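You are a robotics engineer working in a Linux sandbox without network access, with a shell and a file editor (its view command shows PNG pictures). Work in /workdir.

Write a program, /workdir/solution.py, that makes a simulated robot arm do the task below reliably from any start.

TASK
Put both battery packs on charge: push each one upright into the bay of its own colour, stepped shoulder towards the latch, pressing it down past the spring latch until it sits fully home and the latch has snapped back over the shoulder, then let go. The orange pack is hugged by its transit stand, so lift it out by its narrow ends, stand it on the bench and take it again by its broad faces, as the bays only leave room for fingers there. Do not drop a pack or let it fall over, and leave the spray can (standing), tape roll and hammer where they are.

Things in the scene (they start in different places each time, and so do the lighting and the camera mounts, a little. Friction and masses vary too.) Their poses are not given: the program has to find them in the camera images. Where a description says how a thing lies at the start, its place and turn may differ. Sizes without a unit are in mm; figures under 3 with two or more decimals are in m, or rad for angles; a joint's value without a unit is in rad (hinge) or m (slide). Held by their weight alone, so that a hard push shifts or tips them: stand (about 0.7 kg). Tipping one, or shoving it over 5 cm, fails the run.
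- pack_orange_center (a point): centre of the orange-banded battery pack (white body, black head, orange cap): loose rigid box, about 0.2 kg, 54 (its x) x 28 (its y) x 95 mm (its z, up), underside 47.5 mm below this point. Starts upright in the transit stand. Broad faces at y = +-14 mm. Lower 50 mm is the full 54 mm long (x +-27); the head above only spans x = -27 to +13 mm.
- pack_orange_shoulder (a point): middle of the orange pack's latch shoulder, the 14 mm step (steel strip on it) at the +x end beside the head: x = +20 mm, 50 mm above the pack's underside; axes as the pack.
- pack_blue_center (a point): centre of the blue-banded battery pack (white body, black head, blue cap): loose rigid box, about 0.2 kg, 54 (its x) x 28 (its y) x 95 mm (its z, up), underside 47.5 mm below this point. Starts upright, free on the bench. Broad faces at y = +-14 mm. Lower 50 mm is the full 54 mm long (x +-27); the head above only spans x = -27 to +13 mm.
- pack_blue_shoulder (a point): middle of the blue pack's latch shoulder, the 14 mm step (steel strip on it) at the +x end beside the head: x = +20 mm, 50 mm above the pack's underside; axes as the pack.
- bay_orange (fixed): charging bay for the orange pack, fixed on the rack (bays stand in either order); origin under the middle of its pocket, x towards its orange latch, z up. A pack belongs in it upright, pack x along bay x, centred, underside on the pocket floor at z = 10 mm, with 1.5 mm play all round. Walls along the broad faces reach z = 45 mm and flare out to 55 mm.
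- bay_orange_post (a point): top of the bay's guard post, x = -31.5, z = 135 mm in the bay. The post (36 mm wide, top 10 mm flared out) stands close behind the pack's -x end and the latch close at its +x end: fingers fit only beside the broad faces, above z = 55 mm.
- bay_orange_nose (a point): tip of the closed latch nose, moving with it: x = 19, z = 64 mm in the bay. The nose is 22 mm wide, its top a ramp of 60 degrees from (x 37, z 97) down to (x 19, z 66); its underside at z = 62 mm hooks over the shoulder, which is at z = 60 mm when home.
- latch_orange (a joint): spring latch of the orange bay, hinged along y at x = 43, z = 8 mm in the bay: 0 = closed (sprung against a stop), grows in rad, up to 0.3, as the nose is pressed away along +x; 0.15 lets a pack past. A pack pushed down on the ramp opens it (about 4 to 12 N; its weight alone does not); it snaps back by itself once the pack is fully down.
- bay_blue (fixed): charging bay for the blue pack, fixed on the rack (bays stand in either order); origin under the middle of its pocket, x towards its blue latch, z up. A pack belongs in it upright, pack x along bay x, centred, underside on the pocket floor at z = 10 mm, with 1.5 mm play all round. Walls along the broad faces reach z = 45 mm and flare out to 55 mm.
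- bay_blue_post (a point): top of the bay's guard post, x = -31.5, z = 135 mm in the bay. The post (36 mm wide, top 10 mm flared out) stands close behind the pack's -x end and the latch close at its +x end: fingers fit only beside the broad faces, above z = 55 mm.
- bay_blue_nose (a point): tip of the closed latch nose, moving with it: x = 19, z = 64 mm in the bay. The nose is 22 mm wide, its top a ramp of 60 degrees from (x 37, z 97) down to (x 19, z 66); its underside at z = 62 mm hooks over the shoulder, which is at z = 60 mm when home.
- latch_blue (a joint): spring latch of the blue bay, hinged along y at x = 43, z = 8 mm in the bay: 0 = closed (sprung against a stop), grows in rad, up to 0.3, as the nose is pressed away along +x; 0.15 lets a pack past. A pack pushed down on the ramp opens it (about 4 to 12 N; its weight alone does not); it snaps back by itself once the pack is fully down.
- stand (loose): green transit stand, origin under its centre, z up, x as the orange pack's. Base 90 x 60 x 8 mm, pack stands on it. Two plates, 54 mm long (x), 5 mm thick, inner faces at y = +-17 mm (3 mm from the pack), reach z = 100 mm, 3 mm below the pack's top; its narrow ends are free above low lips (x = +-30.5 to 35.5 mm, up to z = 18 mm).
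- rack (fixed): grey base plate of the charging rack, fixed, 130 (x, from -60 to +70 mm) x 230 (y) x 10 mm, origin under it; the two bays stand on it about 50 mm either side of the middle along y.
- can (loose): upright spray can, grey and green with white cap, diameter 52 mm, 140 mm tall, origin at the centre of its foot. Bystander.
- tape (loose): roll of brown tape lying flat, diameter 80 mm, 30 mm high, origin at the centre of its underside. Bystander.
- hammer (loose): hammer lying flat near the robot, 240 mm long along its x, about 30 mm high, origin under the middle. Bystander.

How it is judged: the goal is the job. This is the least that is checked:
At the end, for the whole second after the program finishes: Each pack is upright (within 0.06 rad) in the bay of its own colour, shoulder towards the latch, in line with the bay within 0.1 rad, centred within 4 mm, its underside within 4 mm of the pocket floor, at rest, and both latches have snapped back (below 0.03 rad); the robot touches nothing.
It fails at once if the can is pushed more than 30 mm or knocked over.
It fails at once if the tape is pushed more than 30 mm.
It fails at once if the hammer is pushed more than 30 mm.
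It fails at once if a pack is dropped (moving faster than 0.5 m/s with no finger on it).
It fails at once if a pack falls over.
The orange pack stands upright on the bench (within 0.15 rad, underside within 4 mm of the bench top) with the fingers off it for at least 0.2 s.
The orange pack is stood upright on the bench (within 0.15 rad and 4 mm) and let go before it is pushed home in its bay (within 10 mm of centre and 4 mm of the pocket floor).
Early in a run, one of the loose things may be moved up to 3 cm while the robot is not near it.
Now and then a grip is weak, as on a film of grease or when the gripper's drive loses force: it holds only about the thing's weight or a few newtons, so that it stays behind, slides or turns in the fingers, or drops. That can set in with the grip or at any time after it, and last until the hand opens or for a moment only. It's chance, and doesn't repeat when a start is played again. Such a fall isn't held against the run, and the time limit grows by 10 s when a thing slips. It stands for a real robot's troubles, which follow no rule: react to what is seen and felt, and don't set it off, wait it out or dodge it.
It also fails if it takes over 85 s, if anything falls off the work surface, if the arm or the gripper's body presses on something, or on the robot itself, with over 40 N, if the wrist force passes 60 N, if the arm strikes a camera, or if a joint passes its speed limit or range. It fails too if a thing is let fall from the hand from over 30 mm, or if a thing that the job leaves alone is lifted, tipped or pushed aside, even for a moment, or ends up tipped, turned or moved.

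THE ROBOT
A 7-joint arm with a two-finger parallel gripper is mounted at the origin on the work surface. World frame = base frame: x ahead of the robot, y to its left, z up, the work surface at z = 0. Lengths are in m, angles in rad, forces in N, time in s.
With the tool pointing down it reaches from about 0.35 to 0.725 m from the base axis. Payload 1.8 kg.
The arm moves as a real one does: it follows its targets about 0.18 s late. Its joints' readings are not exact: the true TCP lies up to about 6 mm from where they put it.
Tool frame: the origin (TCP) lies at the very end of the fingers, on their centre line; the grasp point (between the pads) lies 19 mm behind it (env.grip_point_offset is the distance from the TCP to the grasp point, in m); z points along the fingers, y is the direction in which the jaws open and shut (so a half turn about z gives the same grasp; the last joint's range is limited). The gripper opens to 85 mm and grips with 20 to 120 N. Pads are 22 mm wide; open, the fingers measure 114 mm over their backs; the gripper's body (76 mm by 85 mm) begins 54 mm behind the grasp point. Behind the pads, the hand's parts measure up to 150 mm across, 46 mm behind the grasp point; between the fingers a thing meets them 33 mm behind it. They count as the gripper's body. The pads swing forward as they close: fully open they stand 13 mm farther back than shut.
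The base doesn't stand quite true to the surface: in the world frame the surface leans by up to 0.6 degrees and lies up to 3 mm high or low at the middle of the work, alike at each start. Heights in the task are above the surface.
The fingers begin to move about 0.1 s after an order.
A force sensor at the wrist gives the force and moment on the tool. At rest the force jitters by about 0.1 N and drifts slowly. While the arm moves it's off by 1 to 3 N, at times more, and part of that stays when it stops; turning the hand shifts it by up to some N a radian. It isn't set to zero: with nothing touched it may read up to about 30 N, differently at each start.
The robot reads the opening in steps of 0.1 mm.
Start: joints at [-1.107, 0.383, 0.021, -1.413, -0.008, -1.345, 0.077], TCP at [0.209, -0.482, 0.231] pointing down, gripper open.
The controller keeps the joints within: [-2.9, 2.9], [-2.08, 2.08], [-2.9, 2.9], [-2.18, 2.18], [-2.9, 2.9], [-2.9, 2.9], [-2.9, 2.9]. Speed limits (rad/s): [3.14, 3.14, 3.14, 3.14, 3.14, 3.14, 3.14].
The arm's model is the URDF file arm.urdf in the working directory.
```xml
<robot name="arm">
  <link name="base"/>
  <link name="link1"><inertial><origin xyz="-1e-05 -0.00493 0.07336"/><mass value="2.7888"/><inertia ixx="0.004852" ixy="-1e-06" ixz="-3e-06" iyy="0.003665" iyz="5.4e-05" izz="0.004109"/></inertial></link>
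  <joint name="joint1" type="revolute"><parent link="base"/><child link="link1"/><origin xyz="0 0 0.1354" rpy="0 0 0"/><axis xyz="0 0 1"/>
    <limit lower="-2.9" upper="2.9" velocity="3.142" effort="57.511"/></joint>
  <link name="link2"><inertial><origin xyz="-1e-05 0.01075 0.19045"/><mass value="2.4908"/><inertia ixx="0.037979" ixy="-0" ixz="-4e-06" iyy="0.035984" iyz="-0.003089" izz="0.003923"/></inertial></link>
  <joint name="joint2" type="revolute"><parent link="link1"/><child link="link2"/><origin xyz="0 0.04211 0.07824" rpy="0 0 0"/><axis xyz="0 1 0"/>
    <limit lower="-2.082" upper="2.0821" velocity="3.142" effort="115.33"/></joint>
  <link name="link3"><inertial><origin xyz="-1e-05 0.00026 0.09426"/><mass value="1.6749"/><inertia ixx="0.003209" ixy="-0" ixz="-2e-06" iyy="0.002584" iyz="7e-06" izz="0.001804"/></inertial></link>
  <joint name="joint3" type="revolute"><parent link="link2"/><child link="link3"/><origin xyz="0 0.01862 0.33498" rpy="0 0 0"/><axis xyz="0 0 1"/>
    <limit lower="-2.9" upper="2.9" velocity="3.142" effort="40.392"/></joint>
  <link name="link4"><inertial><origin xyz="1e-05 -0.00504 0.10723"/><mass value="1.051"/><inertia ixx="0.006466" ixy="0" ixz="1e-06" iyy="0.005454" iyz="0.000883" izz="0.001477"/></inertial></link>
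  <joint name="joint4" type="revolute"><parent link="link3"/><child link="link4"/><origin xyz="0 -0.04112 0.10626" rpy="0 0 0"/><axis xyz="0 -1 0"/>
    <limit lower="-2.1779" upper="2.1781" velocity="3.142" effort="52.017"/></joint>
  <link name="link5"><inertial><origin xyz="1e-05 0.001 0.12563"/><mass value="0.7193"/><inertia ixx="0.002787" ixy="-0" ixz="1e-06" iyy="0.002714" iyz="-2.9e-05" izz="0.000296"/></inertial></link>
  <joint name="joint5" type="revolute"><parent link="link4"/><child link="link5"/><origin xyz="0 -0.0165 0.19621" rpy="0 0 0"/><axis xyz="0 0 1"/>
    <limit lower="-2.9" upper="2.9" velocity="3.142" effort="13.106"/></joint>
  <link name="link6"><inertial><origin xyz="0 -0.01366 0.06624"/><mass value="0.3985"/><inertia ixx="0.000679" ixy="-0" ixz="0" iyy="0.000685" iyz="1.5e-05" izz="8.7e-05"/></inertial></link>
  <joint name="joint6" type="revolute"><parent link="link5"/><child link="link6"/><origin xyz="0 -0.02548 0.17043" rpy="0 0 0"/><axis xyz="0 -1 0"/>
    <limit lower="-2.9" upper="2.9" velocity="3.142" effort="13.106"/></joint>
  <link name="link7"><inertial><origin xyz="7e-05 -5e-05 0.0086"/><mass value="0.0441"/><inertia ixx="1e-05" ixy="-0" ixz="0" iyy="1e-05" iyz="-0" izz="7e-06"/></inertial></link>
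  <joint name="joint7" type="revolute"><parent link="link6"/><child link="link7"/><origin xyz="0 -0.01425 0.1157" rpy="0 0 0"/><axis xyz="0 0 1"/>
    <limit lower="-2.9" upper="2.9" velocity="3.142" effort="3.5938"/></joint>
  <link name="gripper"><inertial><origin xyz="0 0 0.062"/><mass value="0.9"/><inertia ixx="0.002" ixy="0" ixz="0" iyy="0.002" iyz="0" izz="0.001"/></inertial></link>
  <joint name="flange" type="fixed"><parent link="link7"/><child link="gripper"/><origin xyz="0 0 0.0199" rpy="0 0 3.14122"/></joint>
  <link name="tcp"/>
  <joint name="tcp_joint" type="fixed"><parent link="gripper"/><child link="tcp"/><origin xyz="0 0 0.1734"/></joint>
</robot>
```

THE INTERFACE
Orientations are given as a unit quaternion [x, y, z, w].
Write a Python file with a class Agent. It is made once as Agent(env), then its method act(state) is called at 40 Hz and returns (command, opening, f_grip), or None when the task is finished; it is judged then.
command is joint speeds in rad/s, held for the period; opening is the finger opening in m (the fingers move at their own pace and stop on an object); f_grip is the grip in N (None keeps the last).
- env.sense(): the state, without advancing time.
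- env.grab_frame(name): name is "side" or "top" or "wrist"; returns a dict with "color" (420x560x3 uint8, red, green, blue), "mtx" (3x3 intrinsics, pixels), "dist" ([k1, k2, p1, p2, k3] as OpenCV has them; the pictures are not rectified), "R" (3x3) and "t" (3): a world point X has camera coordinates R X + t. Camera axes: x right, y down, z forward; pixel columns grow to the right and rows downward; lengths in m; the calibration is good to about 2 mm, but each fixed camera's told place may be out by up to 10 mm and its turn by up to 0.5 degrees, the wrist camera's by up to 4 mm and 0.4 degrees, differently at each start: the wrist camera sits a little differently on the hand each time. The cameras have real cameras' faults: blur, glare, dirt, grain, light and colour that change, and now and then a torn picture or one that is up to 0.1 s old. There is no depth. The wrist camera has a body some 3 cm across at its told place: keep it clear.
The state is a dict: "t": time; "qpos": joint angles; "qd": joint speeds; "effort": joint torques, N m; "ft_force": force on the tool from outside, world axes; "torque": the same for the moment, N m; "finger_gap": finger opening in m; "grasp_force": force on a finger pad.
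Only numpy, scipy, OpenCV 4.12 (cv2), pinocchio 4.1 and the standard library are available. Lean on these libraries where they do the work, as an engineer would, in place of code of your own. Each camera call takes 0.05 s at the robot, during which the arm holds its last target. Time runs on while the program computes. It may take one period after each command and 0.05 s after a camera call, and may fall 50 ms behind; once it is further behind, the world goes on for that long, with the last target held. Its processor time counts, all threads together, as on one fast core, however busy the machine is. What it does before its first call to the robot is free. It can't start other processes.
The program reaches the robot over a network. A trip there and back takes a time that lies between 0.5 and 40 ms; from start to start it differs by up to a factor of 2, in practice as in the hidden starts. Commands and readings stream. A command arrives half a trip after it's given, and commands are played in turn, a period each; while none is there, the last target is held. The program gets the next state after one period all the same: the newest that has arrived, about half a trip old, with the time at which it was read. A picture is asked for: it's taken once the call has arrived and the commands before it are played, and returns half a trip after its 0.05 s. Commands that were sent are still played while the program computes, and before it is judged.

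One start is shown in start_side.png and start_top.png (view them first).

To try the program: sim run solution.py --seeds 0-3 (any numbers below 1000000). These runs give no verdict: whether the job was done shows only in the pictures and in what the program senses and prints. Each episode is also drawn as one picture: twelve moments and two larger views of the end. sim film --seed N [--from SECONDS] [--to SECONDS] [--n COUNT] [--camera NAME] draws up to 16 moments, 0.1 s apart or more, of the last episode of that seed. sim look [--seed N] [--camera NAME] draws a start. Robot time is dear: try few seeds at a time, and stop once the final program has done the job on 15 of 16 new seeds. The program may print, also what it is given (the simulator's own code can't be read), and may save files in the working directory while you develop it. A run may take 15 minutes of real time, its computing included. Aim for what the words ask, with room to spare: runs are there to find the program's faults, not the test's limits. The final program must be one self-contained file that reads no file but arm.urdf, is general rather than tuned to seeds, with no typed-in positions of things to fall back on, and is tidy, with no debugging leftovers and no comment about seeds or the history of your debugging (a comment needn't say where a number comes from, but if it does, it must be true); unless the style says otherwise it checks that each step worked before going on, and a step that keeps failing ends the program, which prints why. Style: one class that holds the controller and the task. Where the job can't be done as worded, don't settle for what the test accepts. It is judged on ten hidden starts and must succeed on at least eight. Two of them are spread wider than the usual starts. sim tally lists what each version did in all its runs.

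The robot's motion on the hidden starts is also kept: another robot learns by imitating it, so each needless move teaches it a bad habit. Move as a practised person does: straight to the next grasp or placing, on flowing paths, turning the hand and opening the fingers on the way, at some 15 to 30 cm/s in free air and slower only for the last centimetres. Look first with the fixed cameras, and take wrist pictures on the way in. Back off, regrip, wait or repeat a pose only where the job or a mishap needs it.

View /workdir/start_side.png

View /workdir/start_top.png

```bash
cd /workdir; ls -la; sim --help; cat arm.urdf | head -50; nproc; python3 --version; which sim; free -g
```

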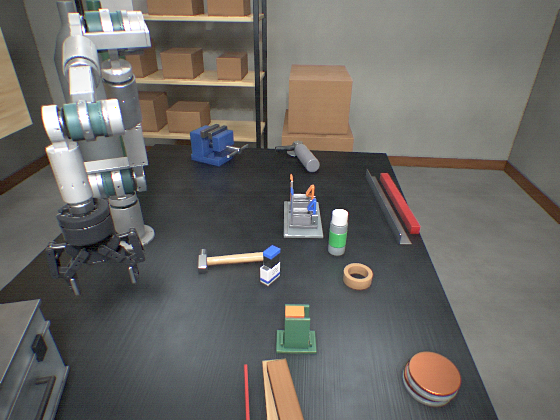

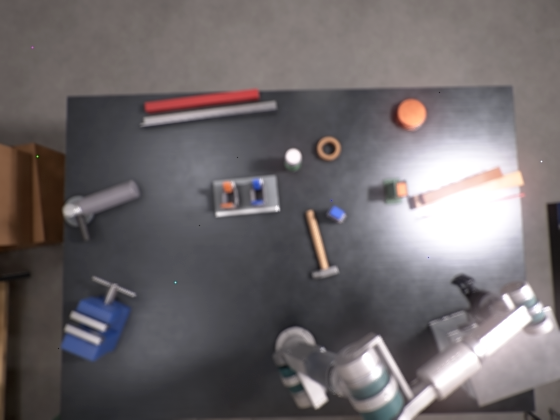

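```text
total 616
drwxr-xr-x  3 agent agent   4096 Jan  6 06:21 .
drwxr-xr-x 23 root  root    4096 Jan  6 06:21 ..
-rw-r--r--  1 agent agent   3451 Jan  1  1970 arm.urdf
drwxr-xr-x  2 agent agent   4096 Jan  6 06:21 pics
-rw-r--r--  1 agent agent 395236 Jan  1  1970 start_side.png
-rw-r--r--  1 agent agent 215608 Jan  1  1970 start_top.png
usage: sim [-h] {run,look,film,tally} ...

positional arguments:
  {run,look,film,tally}

options:
  -h, --help            show this help message and exit
<robot name="arm">
  <link name="base"/>
  <link name="link1"><inertial><origin xyz="-1e-05 -0.00493 0.07336"/><mass value="2.7888"/><inertia ixx="0.004852" ixy="-1e-06" ixz="-3e-06" iyy="0.003665" iyz="5.4e-05" izz="0.004109"/></inertial></link>
  <joint name="joint1" type="revolute"><parent link="base"/><child link="link1"/><origin xyz="0 0 0.1354" rpy="0 0 0"/><axis xyz="0 0 1"/>
    <limit lower="-2.9" upper="2.9" velocity="3.142" effort="57.511"/></joint>
  <link name="link2"><inertial><origin xyz="-1e-05 0.01075 0.19045"/><mass value="2.4908"/><inertia ixx="0.037979" ixy="-0" ixz="-4e-06" iyy="0.035984" iyz="-0.003089" izz="0.003923"/></inertial></link>
  <joint name="joint2" type="revolute"><parent link="link1"/><child link="link2"/><origin xyz="0 0.04211 0.07824" rpy="0 0 0"/><axis xyz="0 1 0"/>
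    <limit lower="-2.082" upper="2.0821" velocity="3.142" effort="115.33"/></joint>
  <link name="link3"><inertial><origin xyz="-1e-05 0.00026 0.09426"/><mass value="1.6749"/><inertia ixx="0.003209" ixy="-0" ixz="-2e-06" iyy="0.002584" iyz="7e-06" izz="0.001804"/></inertial></link>
  <joint name="joint3" type="revolute"><parent link="link2"/><child link="link3"/><origin xyz="0 0.01862 0.33498" rpy="0 0 0"/><axis xyz="0 0 1"/>
    <limit lower="-2.9" upper="2.9" velocity="3.142" effort="40.392"/></joint>
  <link name="link4"><inertial><origin xyz="1e-05 -0.00504 0.10723"/><mass value="1.051"/><inertia ixx="0.006466" ixy="0" ixz="1e-06" iyy="0.005454" iyz="0.000883" izz="0.001477"/></inertial></link>
  <joint name="joint4" type="revolute"><parent link="link3"/><child link="link4"/><origin xyz="0 -0.04112 0.10626" rpy="0 0 0"/><axis xyz="0 -1 0"/>
    <limit lower="-2.1779" upper="2.1781" velocity="3.142" effort="52.017"/></joint>
  <link name="link5"><inertial><origin xyz="1e-05 0.001 0.12563"/><mass value="0.7193"/><inertia ixx="0.002787" ixy="-0" ixz="1e-06" iyy="0.002714" iyz="-2.9e-05" izz="0.000296"/></inertial></link>
  <joint name="joint5" type="revolute"><parent link="link4"/><child link="link5"/><origin xyz="0 -0.0165 0.19621" rpy="0 0 0"/><axis xyz="0 0 1"/>
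    <limit lower="-2.9" upper="2.9" velocity="3.142" effort="13.106"/></joint>
  <link name="link6"><inertial><origin xyz="0 -0.01366 0.06624"/><mass value="0.3985"/><inertia ixx="0.000679" ixy="-0" ixz="0" iyy="0.000685" iyz="1.5e-05" izz="8.7e-05"/></inertial></link>
  <joint name="joint6" type="revolute"><parent link="link5"/><child link="link6"/><origin xyz="0 -0.02548 0.17043" rpy="0 0 0"/><axis xyz="0 -1 0"/>
    <limit lower="-2.9" upper="2.9" velocity="3.142" effort="13.106"/></joint>
  <link name="link7"><inertial><origin xyz="7e-05 -5e-05 0.0086"/><mass value="0.0441"/><inertia ixx="1e-05" ixy="-0" ixz="0" iyy="1e-05" iyz="-0" izz="7e-06"/></inertial></link>
  <joint name="joint7" type="revolute"><parent link="link6"/><child link="link7"/><origin xyz="0 -0.01425 0.1157" rpy="0 0 0"/><axis xyz="0 0 1"/>
    <limit lower="-2.9" upper="2.9" velocity="3.142" effort="3.5938"/></joint>
  <link name="gripper"><inertial><origin xyz="0 0 0.062"/><mass value="0.9"/><inertia ixx="0.002" ixy="0" ixz="0" iyy="0.002" iyz="0" izz="0.001"/></inertial></link>
  <joint name="flange" type="fixed"><parent link="link7"/><child link="gripper"/><origin xyz="0 0 0.0199" rpy="0 0 3.14122"/></joint>
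  <link name="tcp"/>
  <joint name="tcp_joint" type="fixed"><parent link="gripper"/><child link="tcp"/><origin xyz="0 0 0.1734"/></joint>
</robot>4
Python 3.13.15
/bin/sim
               total        used        free      shared  buff/cache   available
Mem:               7           0           6           0           0           7
Swap:              0           0           0
```

```bash
cd /workdir; for c in run look film tally; do sim $c --help; done; ls pics; python3 -c "import matplotlib" ; python3 -c "import scipy, numpy, cv2, pinocchio; print(scipy.__version__, numpy.__version__)"; pip list 2>/dev/null
```

```text
usage: sim run [-h] [--seeds SEEDS] [--film] program

positional arguments:
  program

options:
  -h, --help     show this help message and exit
  --seeds SEEDS
  --film
usage: sim look [-h] [--seed SEED] [--camera CAMERA]

options:
  -h, --help       show this help message and exit
  --seed SEED
  --camera CAMERA
usage: sim film [-h] [--seed SEED] [--from START] [--to STOP] [--n N]
                [--camera CAMERA]

options:
  -h, --help       show this help message and exit
  --seed SEED
  --from START
  --to STOP
  --n N
  --camera CAMERA
usage: sim tally [-h] [program]

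positional arguments:
  program

options:
  -h, --help  show this help message and exit
1.16.1 2.3.5
Traceback (most recent call last):
  File "<string>", line 1, in <module>
    import matplotlib
ModuleNotFoundError: No module named 'matplotlib'
```

```bash
cd /workdir; time sim look --seed 1; sim look --seed 2 --camera wrist;  sim look --seed 3 --camera side; ls -la pics
```

```text
picture: /workdir/pics/look_1.png
picture: /workdir/pics/look_2.png
picture: /workdir/pics/look_3.png
total 1012
drwxr-xr-x 2 agent agent   4096 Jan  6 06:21 .
drwxr-xr-x 3 agent agent   4096 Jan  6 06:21 ..
-rw-r--r-- 1 agent agent 341629 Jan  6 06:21 look_1.png
-rw-r--r-- 1 agent agent 272429 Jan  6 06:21 look_2.png
-rw-r--r-- 1 agent agent 407697 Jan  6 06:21 look_3.png

real	0m3.310s
user	0m0.044s
sys	0m0.004s
```

View /workdir/pics/look_1.png

View /workdir/pics/look_2.png

View /workdir/pics/look_3.png

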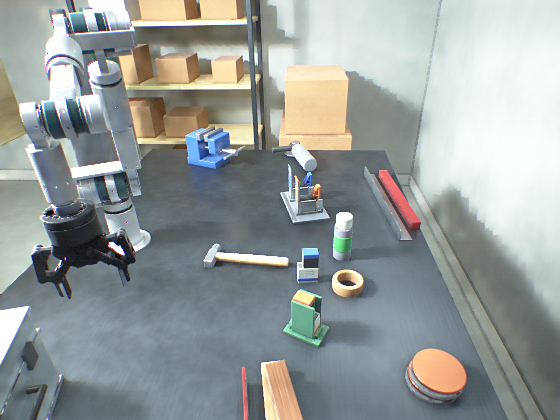

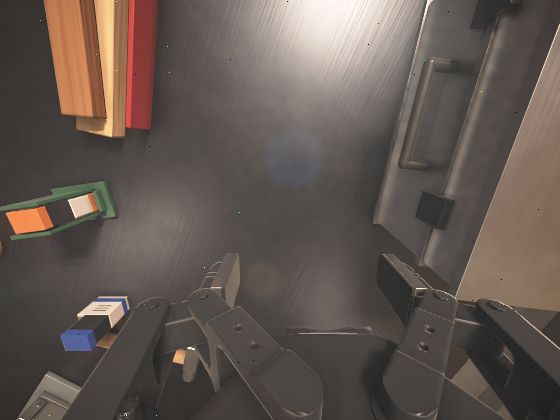

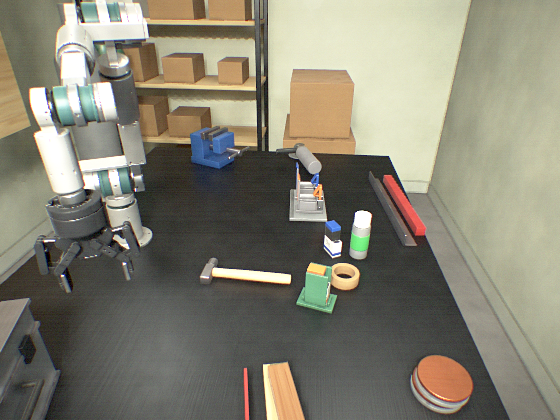

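```bash
mkdir -p /workdir/dev/data; cd /workdir; cat > dev/probe0.py <<'E'
import numpy as np, pickle, time, os
class Agent:
    def __init__(s, env):
        s.env=env; s.n=0
        print([a for a in dir(env) if not a.startswith('_')], env.grip_point_offset)
    def act(s, st):
        d={'st':st}
        for k in range(2):
          for c in ('side','top','wrist'):
            d[c+str(k)]=s.env.grab_frame(c); print(c, s.env.sense()['t'])
        pickle.dump(d,open('/workdir/dev/data/p0_%d.pkl'%int(time.time()*1000),'wb'))
        np.set_printoptions(precision=4,suppress=True)
        print(st)
        for c in ('side0','top0','wrist0'):
            f=d[c]; print(c,f.keys(),f['mtx'].ravel(),f['dist'],f['R'].ravel(),-f['R'].T@f['t'])
        return None
E
time sim run dev/probe0.py --seeds 0-1; ls dev/data pics
```

```text
seed 0: ran (1.83 s)
  peaks (forces smoothed over 0.04 s; joint_speed as a share of its limit): {'wrist_N': 0.19, 'joint_speed': 0.0}
  printed:
    ['Unreachable', 'grab_frame', 'grip_point_offset', 'sense'] 0.0187
    side 0.075
    top 0.1583
    wrist 0.25
    side 0.3417
    top 0.4333
    wrist 0.5167
    {'t': 0.0, 'qpos': array([-1.1092,  0.3833,  0.0258, -1.4137,  0.0033, -1.3476,  0.0757]), 'qd': array([-0.0042, -0.0017, -0.0035,  0.0018, -0.0017,  0.0046,  0.0006]), 'effort': array([ -0.0029, -22.2794,  -0.5923,  10.6915,  -0.3676,  -0.0607,
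             0.0234]), 'ft_force': array([  6.2942,  12.123 , -20.3077]), 'torque': array([ 0.3843, -0.01  ,  0.1115]), 'grasp_force': 0.0, 'finger_gap': 0.08534599999999999}
    side0 dict_keys(['color', 'mtx', 'dist', 'R', 't']) [372.8112   0.     279.5744   0.     372.8112 209.6706   0.       0.
       1.    ] [0. 0. 0. 0. 0.] [ 0.9957  0.0929  0.0011  0.0464 -0.4867 -0.8723 -0.0805  0.8686 -0.4889] [ 0.5841 -0.9616  0.665 ]
    top0 dict_keys(['color', 'mtx', 'dist', 'R', 't']) [341.5038   0.     284.6538   0.     341.0225 210.1738   0.       0.
       1.    ] [-0.0514  0.0587 -0.0005  0.0008 -0.0193] [-0.0102 -0.9999  0.0069 -0.9961  0.0095 -0.0882  0.0881 -0.0078 -0.9961] [0.3934 0.0344 1.246 ]
    wrist0 dict_keys(['color', 'mtx', 'dist', 'R', 't']) [234.9492   0.     279.5      0.     234.9492 209.5      0.       0.
       1.    ] [0. 0. 0. 0. 0.] [-0.9172 -0.3982 -0.0111 -0.3843  0.8771  0.2882 -0.105   0.2686 -0.9575] [ 0.2553 -0.5401  0.3743]
seed 1: ran (1.79 s)
  peaks (forces smoothed over 0.04 s; joint_speed as a share of its limit): {'wrist_N': 0.19, 'joint_speed': 0.0}
  printed:
    ['Unreachable', 'grab_frame', 'grip_point_offset', 'sense'] 0.0187
    side 0.0667
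    top 0.15
    wrist 0.225
    side 0.3083
    top 0.3917
    wrist 0.475
    {'t': 0.0, 'qpos': array([-1.1092,  0.3833,  0.0258, -1.4137,  0.0033, -1.3476,  0.0757]), 'qd': array([-0.0038, -0.0006,  0.0021,  0.0043, -0.0014,  0.0024,  0.0015]), 'effort': array([  0.0005, -22.2541,  -0.5801,  10.7217,  -0.345 ,  -0.051 ,
             0.023 ]), 'ft_force': array([  1.8124, -11.539 ,  -5.2361]), 'torque': array([ 0.031 , -0.0052,  0.008 ]), 'grasp_force': 0.0, 'finger_gap': 0.08534599999999999}
    side0 dict_keys(['color', 'mtx', 'dist', 'R', 't']) [372.8112   0.     279.5744   0.     372.8112 209.6706   0.       0.
       1.    ] [0. 0. 0. 0. 0.] [ 0.9968  0.0739 -0.0308  0.0107 -0.5039 -0.8637 -0.0793  0.8606 -0.5031] [ 0.5838 -0.9476  0.6798]
    top0 dict_keys(['color', 'mtx', 'dist', 'R', 't']) [341.5038   0.     284.6538   0.     341.0225 210.1738   0.       0.
       1.    ] [-0.0514  0.0587 -0.0005  0.0008 -0.0193] [-0.02   -0.9998 -0.0002 -0.995   0.0199 -0.098   0.098  -0.0017 -0.9952] [0.371  0.0465 1.2639]
    wrist0 dict_keys(['color', 'mtx', 'dist', 'R', 't']) [234.9492   0.     279.5      0.     234.9492 209.5      0.       0.
       1.    ] [0. 0. 0. 0. 0.] [-0.9172 -0.3982 -0.0113 -0.3843  0.8771  0.2882 -0.1049  0.2687 -0.9575] [ 0.2553 -0.5401  0.3743]
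2 run
dev/data:
p0_1799216539014.pkl
p0_1799216539605.pkl

pics:
look_1.png
look_2.png
look_3.png

real	0m6.892s
user	0m0.040s
sys	0m0.020s
```

```bash
cd /workdir; cat > dev/probe0.py <<'E'
import numpy as np, pickle, time, os
class Agent:
    def __init__(s, env):
        s.env=env
    def act(s, st):
        d={'st':st}
        for c in ('side','top','wrist'):
            d[c+'0']=s.env.grab_frame(c)
        f='/workdir/dev/data/p0_%d.pkl'%int(time.time()*1000)
        pickle.dump(d,open(f,'wb')); print(f)
        return None
E
sim run dev/probe0.py --seeds 2-17 | grep -E "seed|pkl" > dev/p0.log; cat dev/p0.log | head -4
python3 - <<'E'
import re,os,glob
fs=sorted(glob.glob('/workdir/dev/data/p0_*'))
os.rename(fs[0],'/workdir/dev/data/start_0.pkl');os.rename(fs[1],'/workdir/dev/data/start_1.pkl')
for s,f in re.findall(r'seed (\d+):.*?(/workdir\S+pkl)',open('/workdir/dev/p0.log').read(),re.S):
    os.rename(f,f'/workdir/dev/data/start_{s}.pkl')
import pickle,cv2,numpy as np
for cam,(y0,y1,x0,x1) in (('side',(150,380,180,420)),('top',(100,330,190,430))):
    ims=[cv2.resize(pickle.load(open(f'/workdir/dev/data/start_{s}.pkl','rb'))[cam+'0']['color'][y0:y1,x0:x1,::-1],None,fx=1.35,fy=1.35,interpolation=cv2.INTER_CUBIC) for s in range(18)]
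    cv2.imwrite(f'/workdir/dev/{cam}.png',np.vstack([np.hstack(ims[i*6:i*6+6]) for i in range(3)]))
E
```

View /workdir/dev/side.png

View /workdir/dev/top.png

```text
seed 2: ran (1.57 s)
    /workdir/dev/data/p0_1799216601676.pkl
seed 3: ran (1.57 s)
    /workdir/dev/data/p0_1799216600877.pkl
```

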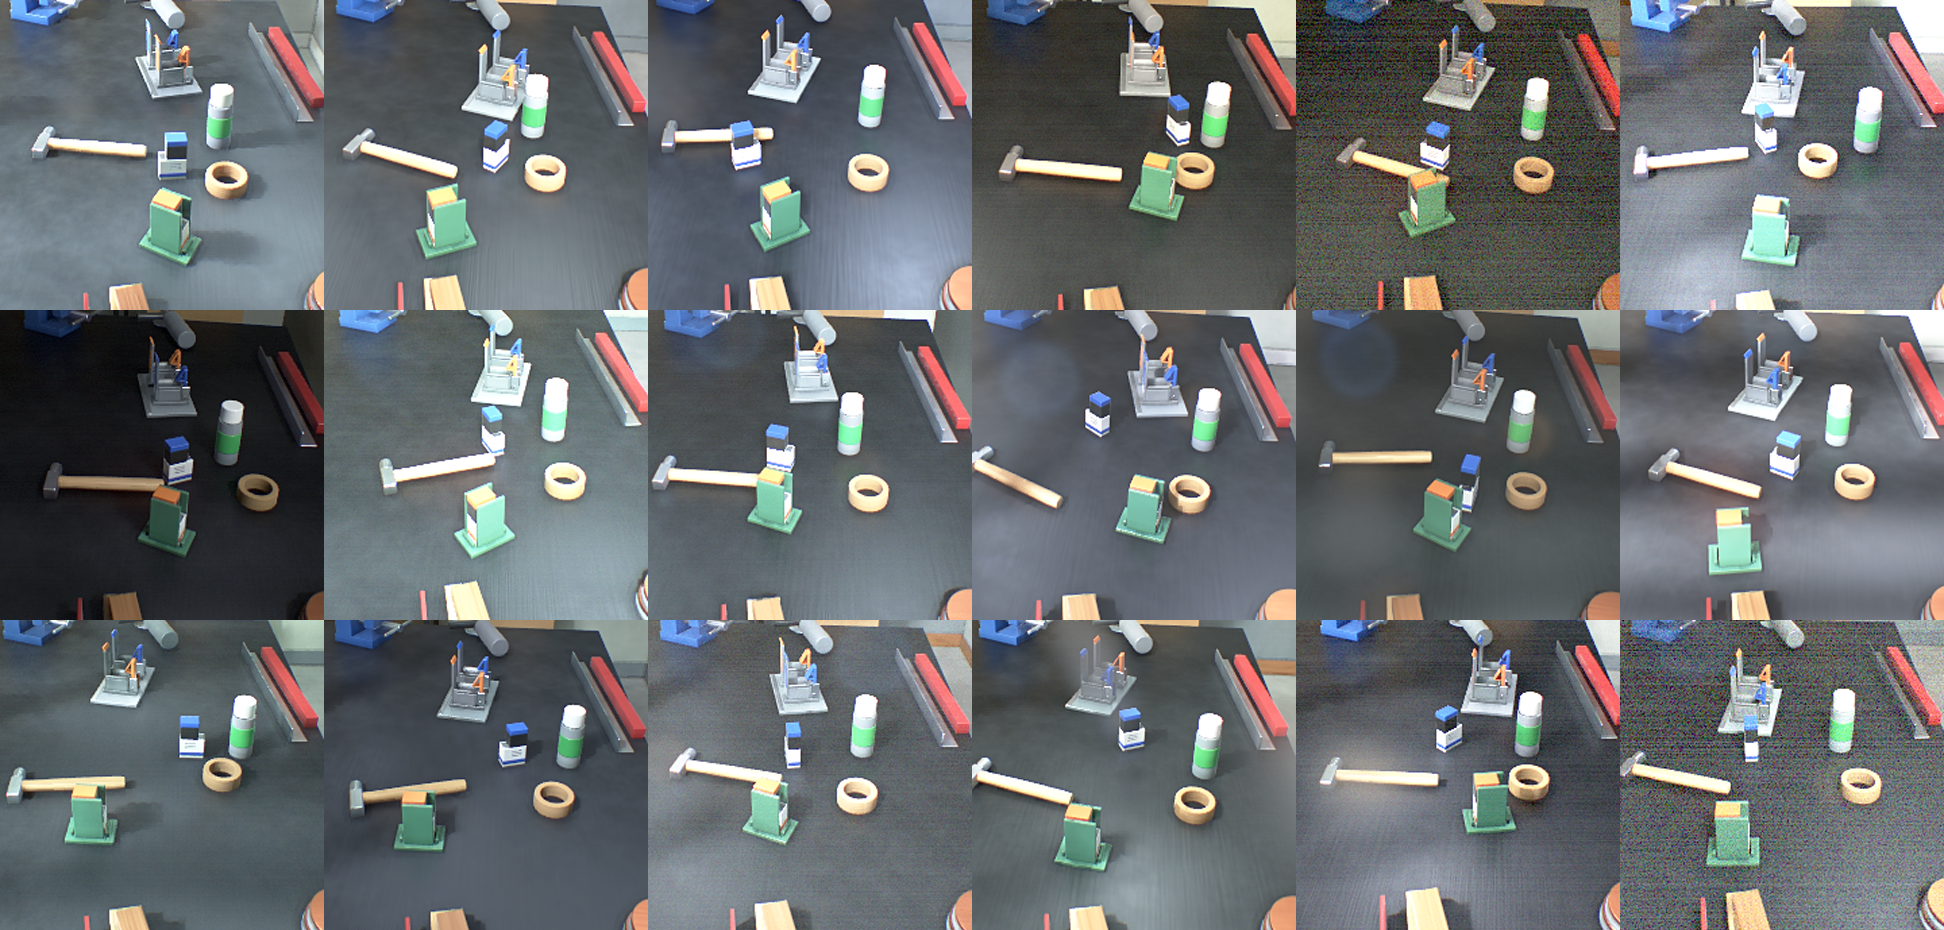

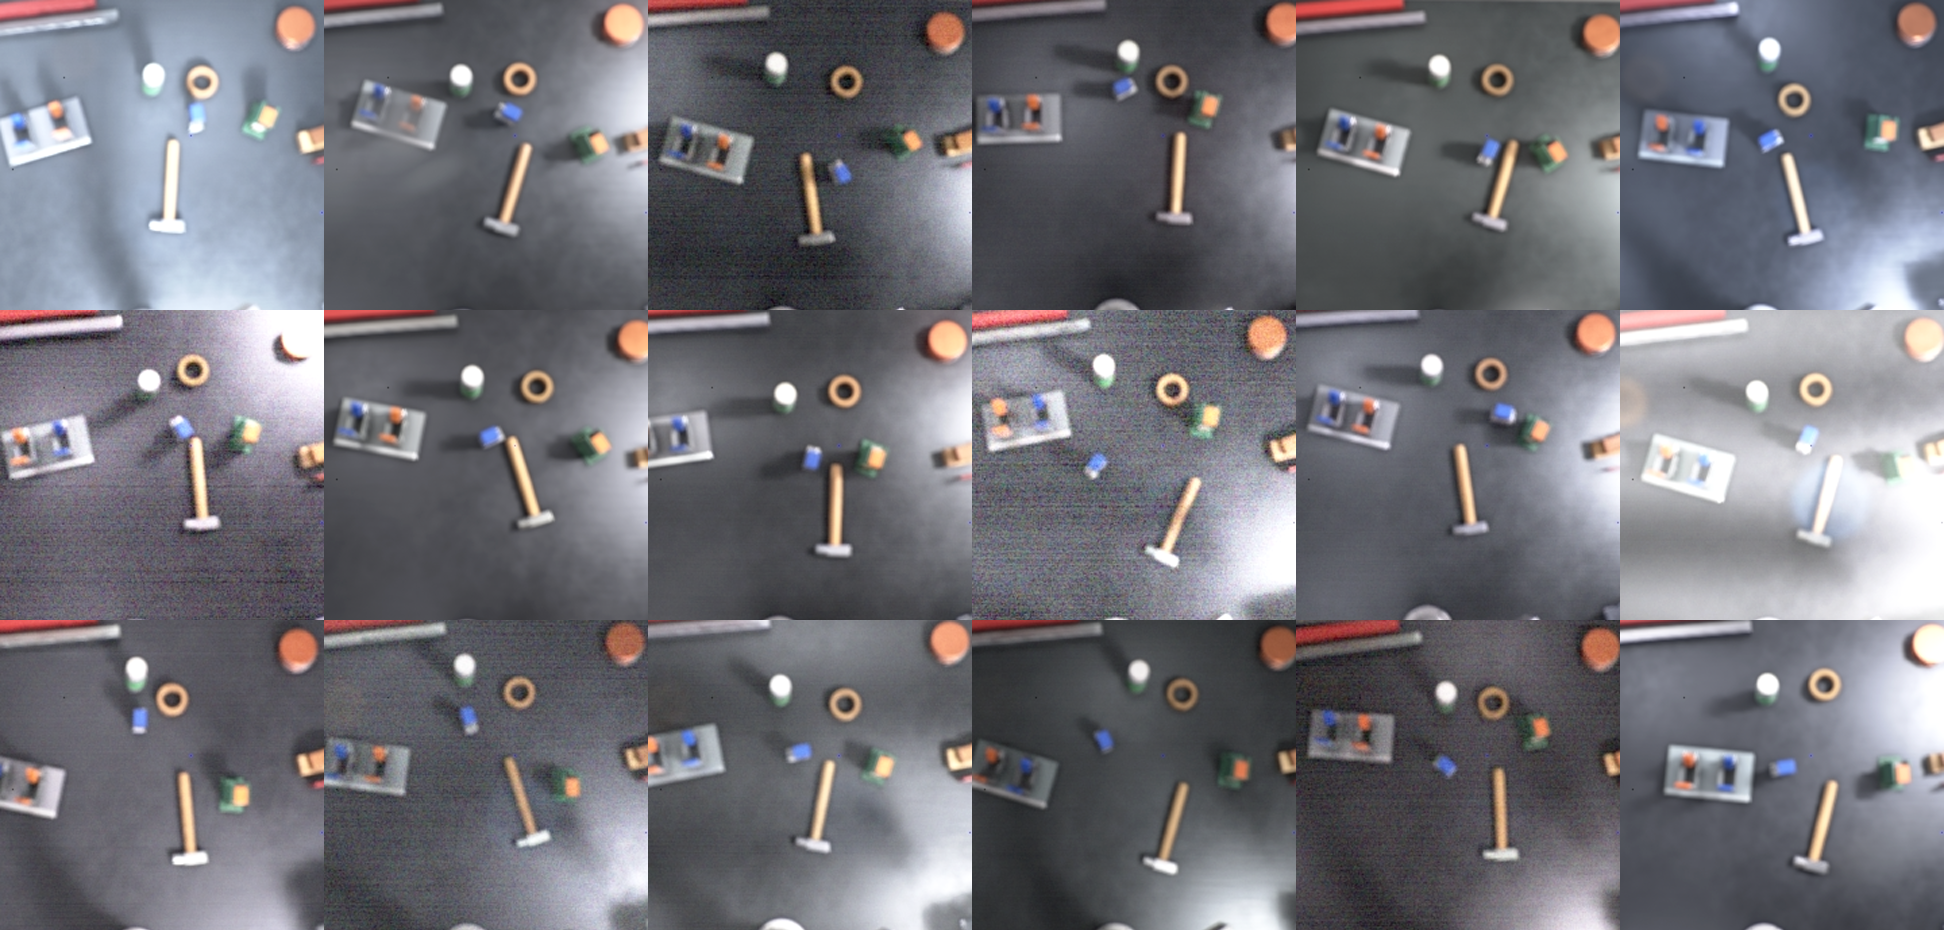

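```bash
cd /workdir/dev; cat > u.py <<'E'
import numpy as np, cv2, pickle
np.set_printoptions(precision=4,suppress=True,linewidth=160)
def load(n): return pickle.load(open(f'/workdir/dev/data/{n}.pkl','rb'))
def proj(f,X):
    X=np.asarray(X,float); sh=X.shape[:-1]
    p,_=cv2.projectPoints(X.reshape(-1,3),cv2.Rodrigues(f['R'])[0],f['t'],f['mtx'],np.asarray(f['dist'],float))
    return p.reshape(sh+(2,))
def ortho(f,z,xr=(0.25,0.85),yr=(-0.45,0.45),res=0.001):
    xs=np.arange(xr[1],xr[0],-res); ys=np.arange(yr[1],yr[0],-res)
    X,Y=np.meshgrid(xs,ys,indexing='ij')
    p=proj(f,np.stack([X,Y,np.full_like(X,z)],-1)).astype(np.float32)
    return cv2.remap(f['color'],p[...,0],p[...,1],cv2.INTER_CUBIC)
def save(n,im): cv2.imwrite('/workdir/dev/'+n+'.png',np.ascontiguousarray(im[...,::-1]))
def grid(ims,n):
    ims=list(ims)
    while len(ims)%n: ims.append(np.zeros_like(ims[0]))
    return np.vstack([np.hstack(ims[i:i+n]) for i in range(0,len(ims),n)])
E
python3 - <<'E'
from u import *
ims=[]
for s in (0,2,5,10):
    im=ortho(load(f'start_{s}')['top0'],0.095)
    for x in np.arange(.3,.85,.1):
        r=int((.85-x)*1000); im[r]=255; cv2.putText(im,'%.1f'%x,(0,r),0,.5,(255,255,0))
    for y in np.arange(-.4,.45,.1):
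        c=int((.45-y)*1000); im[:,c]=255; cv2.putText(im,'%.1f'%y,(c,15),0,.5,(255,255,0))
    ims.append(im)
save('o',grid(ims,2))
import pinocchio as pin
m=pin.buildModelFromUrdf('../arm.urdf');d=m.createData()
D=load('start_0');pin.framesForwardKinematics(m,d,D['st']['qpos']);T=d.oMf[m.getFrameId('tcp')].homogeneous
f=D['wrist0'];C=np.eye(4);C[:3,:3]=f['R'].T;C[:3,3]=-f['R'].T@f['t'];print(T);print(np.linalg.inv(T)@C)
for s in range(18):
    D=load(f'start_{s}');pin.framesForwardKinematics(m,d,D['st']['qpos']);T=d.oMf[m.getFrameId('tcp')].homogeneous
    f=D['wrist0'];C=np.eye(4);C[:3,:3]=f['R'].T;C[:3,3]=-f['R'].T@f['t'];print((np.linalg.inv(T)@C)[:3,2:].T.ravel(),D['st']['qpos'])
save('w',grid([load(f'start_{s}')['wrist0']['color'] for s in range(9)],3))
E
```

View /workdir/dev/o.png

View /workdir/dev/w.png

```text
[[ 0.3981 -0.9173  0.01    0.2123]
 [-0.9173 -0.398   0.0086 -0.4791]
 [-0.0039 -0.0126 -0.9999  0.2306]
 [ 0.      0.      0.      1.    ]]
[[ 0.0001 -0.9587 -0.2845  0.0725]
 [ 1.     -0.0002  0.0013 -0.017 ]
 [-0.0013 -0.2845  0.9587 -0.1437]
 [ 0.      0.      0.      1.    ]]
[-0.2845  0.0013  0.9587  0.0725 -0.017  -0.1437] [-1.1092  0.3833  0.0258 -1.4137  0.0033 -1.3476  0.0757]
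[-0.2845  0.0014  0.9587  0.0725 -0.017  -0.1437] [-1.1092  0.3833  0.0258 -1.4137  0.0033 -1.3476  0.0757]
[-0.2845  0.0014  0.9587  0.0725 -0.017  -0.1437] [-1.1092  0.3833  0.0258 -1.4137  0.0033 -1.3476  0.0757]
[-0.2845  0.0014  0.9587  0.0725 -0.017  -0.1437] [-1.1092  0.3833  0.0258 -1.4137  0.0033 -1.3476  0.0757]
[-0.2845  0.0014  0.9587  0.0725 -0.017  -0.1437] [-1.1092  0.3833  0.0258 -1.4137  0.0033 -1.3476  0.0757]
[-0.2845  0.0014  0.9587  0.0725 -0.017  -0.1437] [-1.1092  0.3833  0.0258 -1.4137  0.0033 -1.3476  0.0757]
[-0.2845  0.0012  0.9587  0.0725 -0.017  -0.1437] [-1.1092  0.3833  0.0258 -1.4137  0.0033 -1.3476  0.0757]
[-0.2845  0.0014  0.9587  0.0725 -0.017  -0.1437] [-1.1092  0.3833  0.0258 -1.4137  0.0033 -1.3476  0.0757]
[-0.2845  0.0013  0.9587  0.0725 -0.017  -0.1437] [-1.1092  0.3833  0.0258 -1.4137  0.0033 -1.3476  0.0757]
[-0.2845  0.0014  0.9587  0.0725 -0.017  -0.1437] [-1.1092  0.3833  0.0258 -1.4137  0.0033 -1.3476  0.0757]
[-0.2845  0.0013  0.9587  0.0725 -0.017  -0.1437] [-1.1092  0.3833  0.0258 -1.4137  0.0033 -1.3476  0.0757]
[-0.2845  0.0013  0.9587  0.0725 -0.017  -0.1437] [-1.1092  0.3833  0.0258 -1.4137  0.0033 -1.3476  0.0757]
[-0.2845  0.0014  0.9587  0.0725 -0.017  -0.1437] [-1.1092  0.3833  0.0258 -1.4137  0.0033 -1.3476  0.0757]
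[-0.2845  0.0013  0.9587  0.0725 -0.017  -0.1437] [-1.1092  0.3833  0.0258 -1.4137  0.0033 -1.3476  0.0757]
[-0.2845  0.0014  0.9587  0.0725 -0.017  -0.1437] [-1.1092  0.3833  0.0258 -1.4137  0.0033 -1.3476  0.0757]
[-0.2845  0.0007  0.9587  0.0725 -0.0172 -0.1437] [-1.1092  0.3833  0.0258 -1.4137  0.0033 -1.3476  0.0757]
[-0.2845  0.0014  0.9587  0.0725 -0.017  -0.1437] [-1.1092  0.3833  0.0258 -1.4137  0.0033 -1.3476  0.0757]
[-0.2845  0.0014  0.9587  0.0725 -0.017  -0.1437] [-1.1092  0.3833  0.0258 -1.4137  0.0033 -1.3476  0.0757]
```

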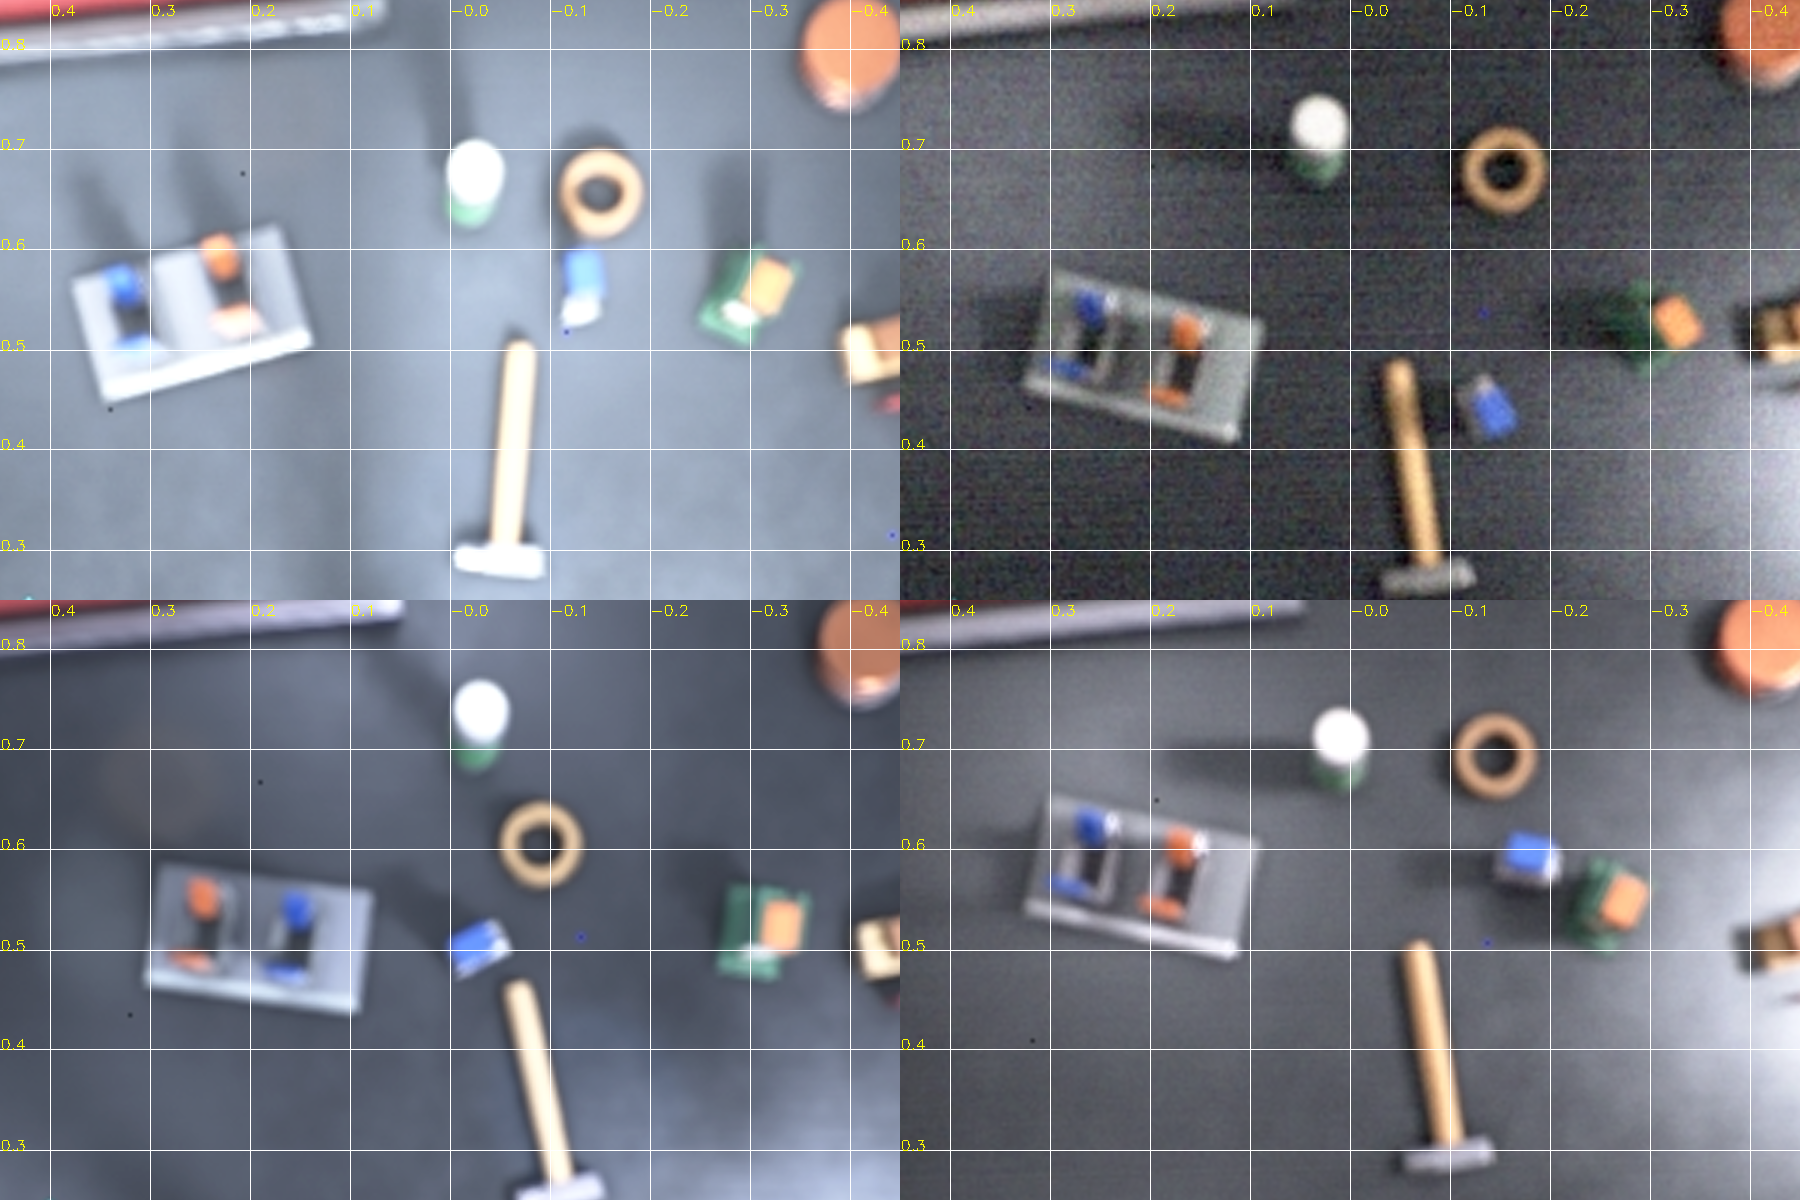

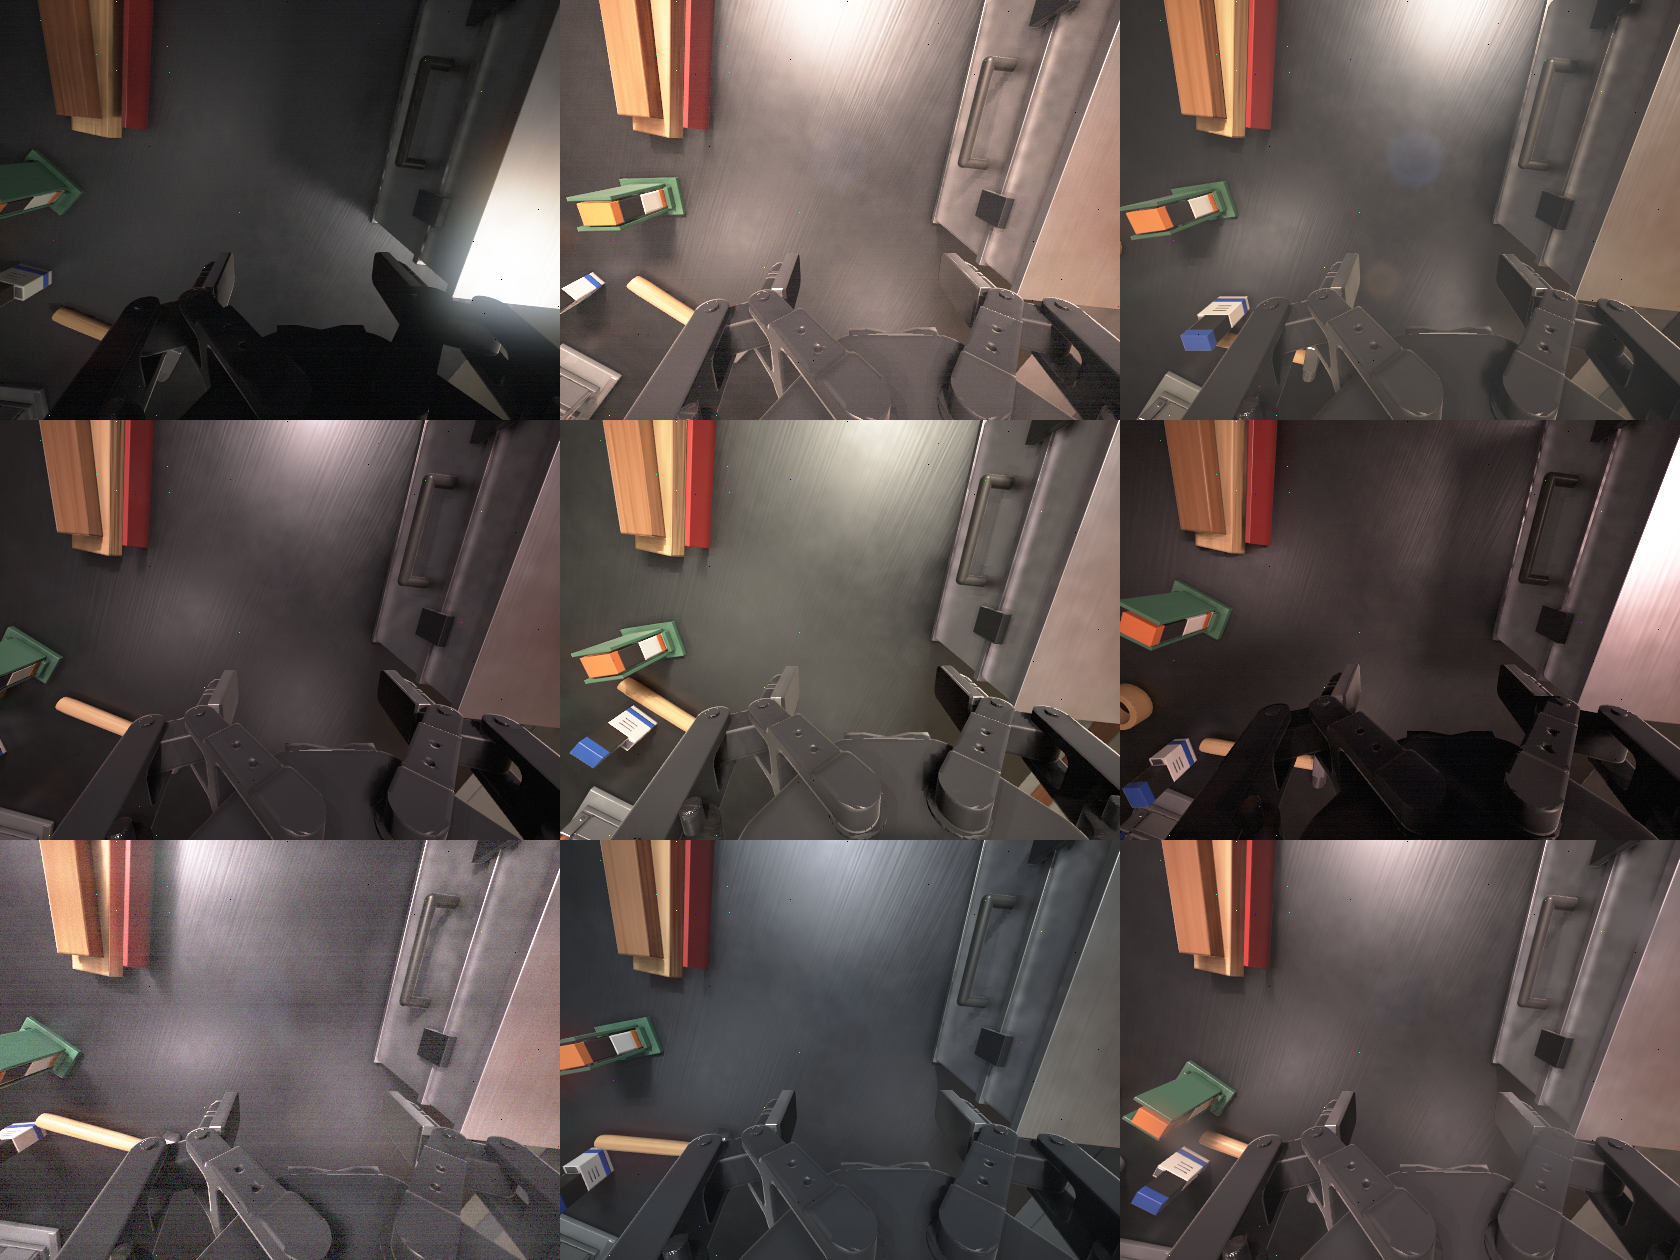

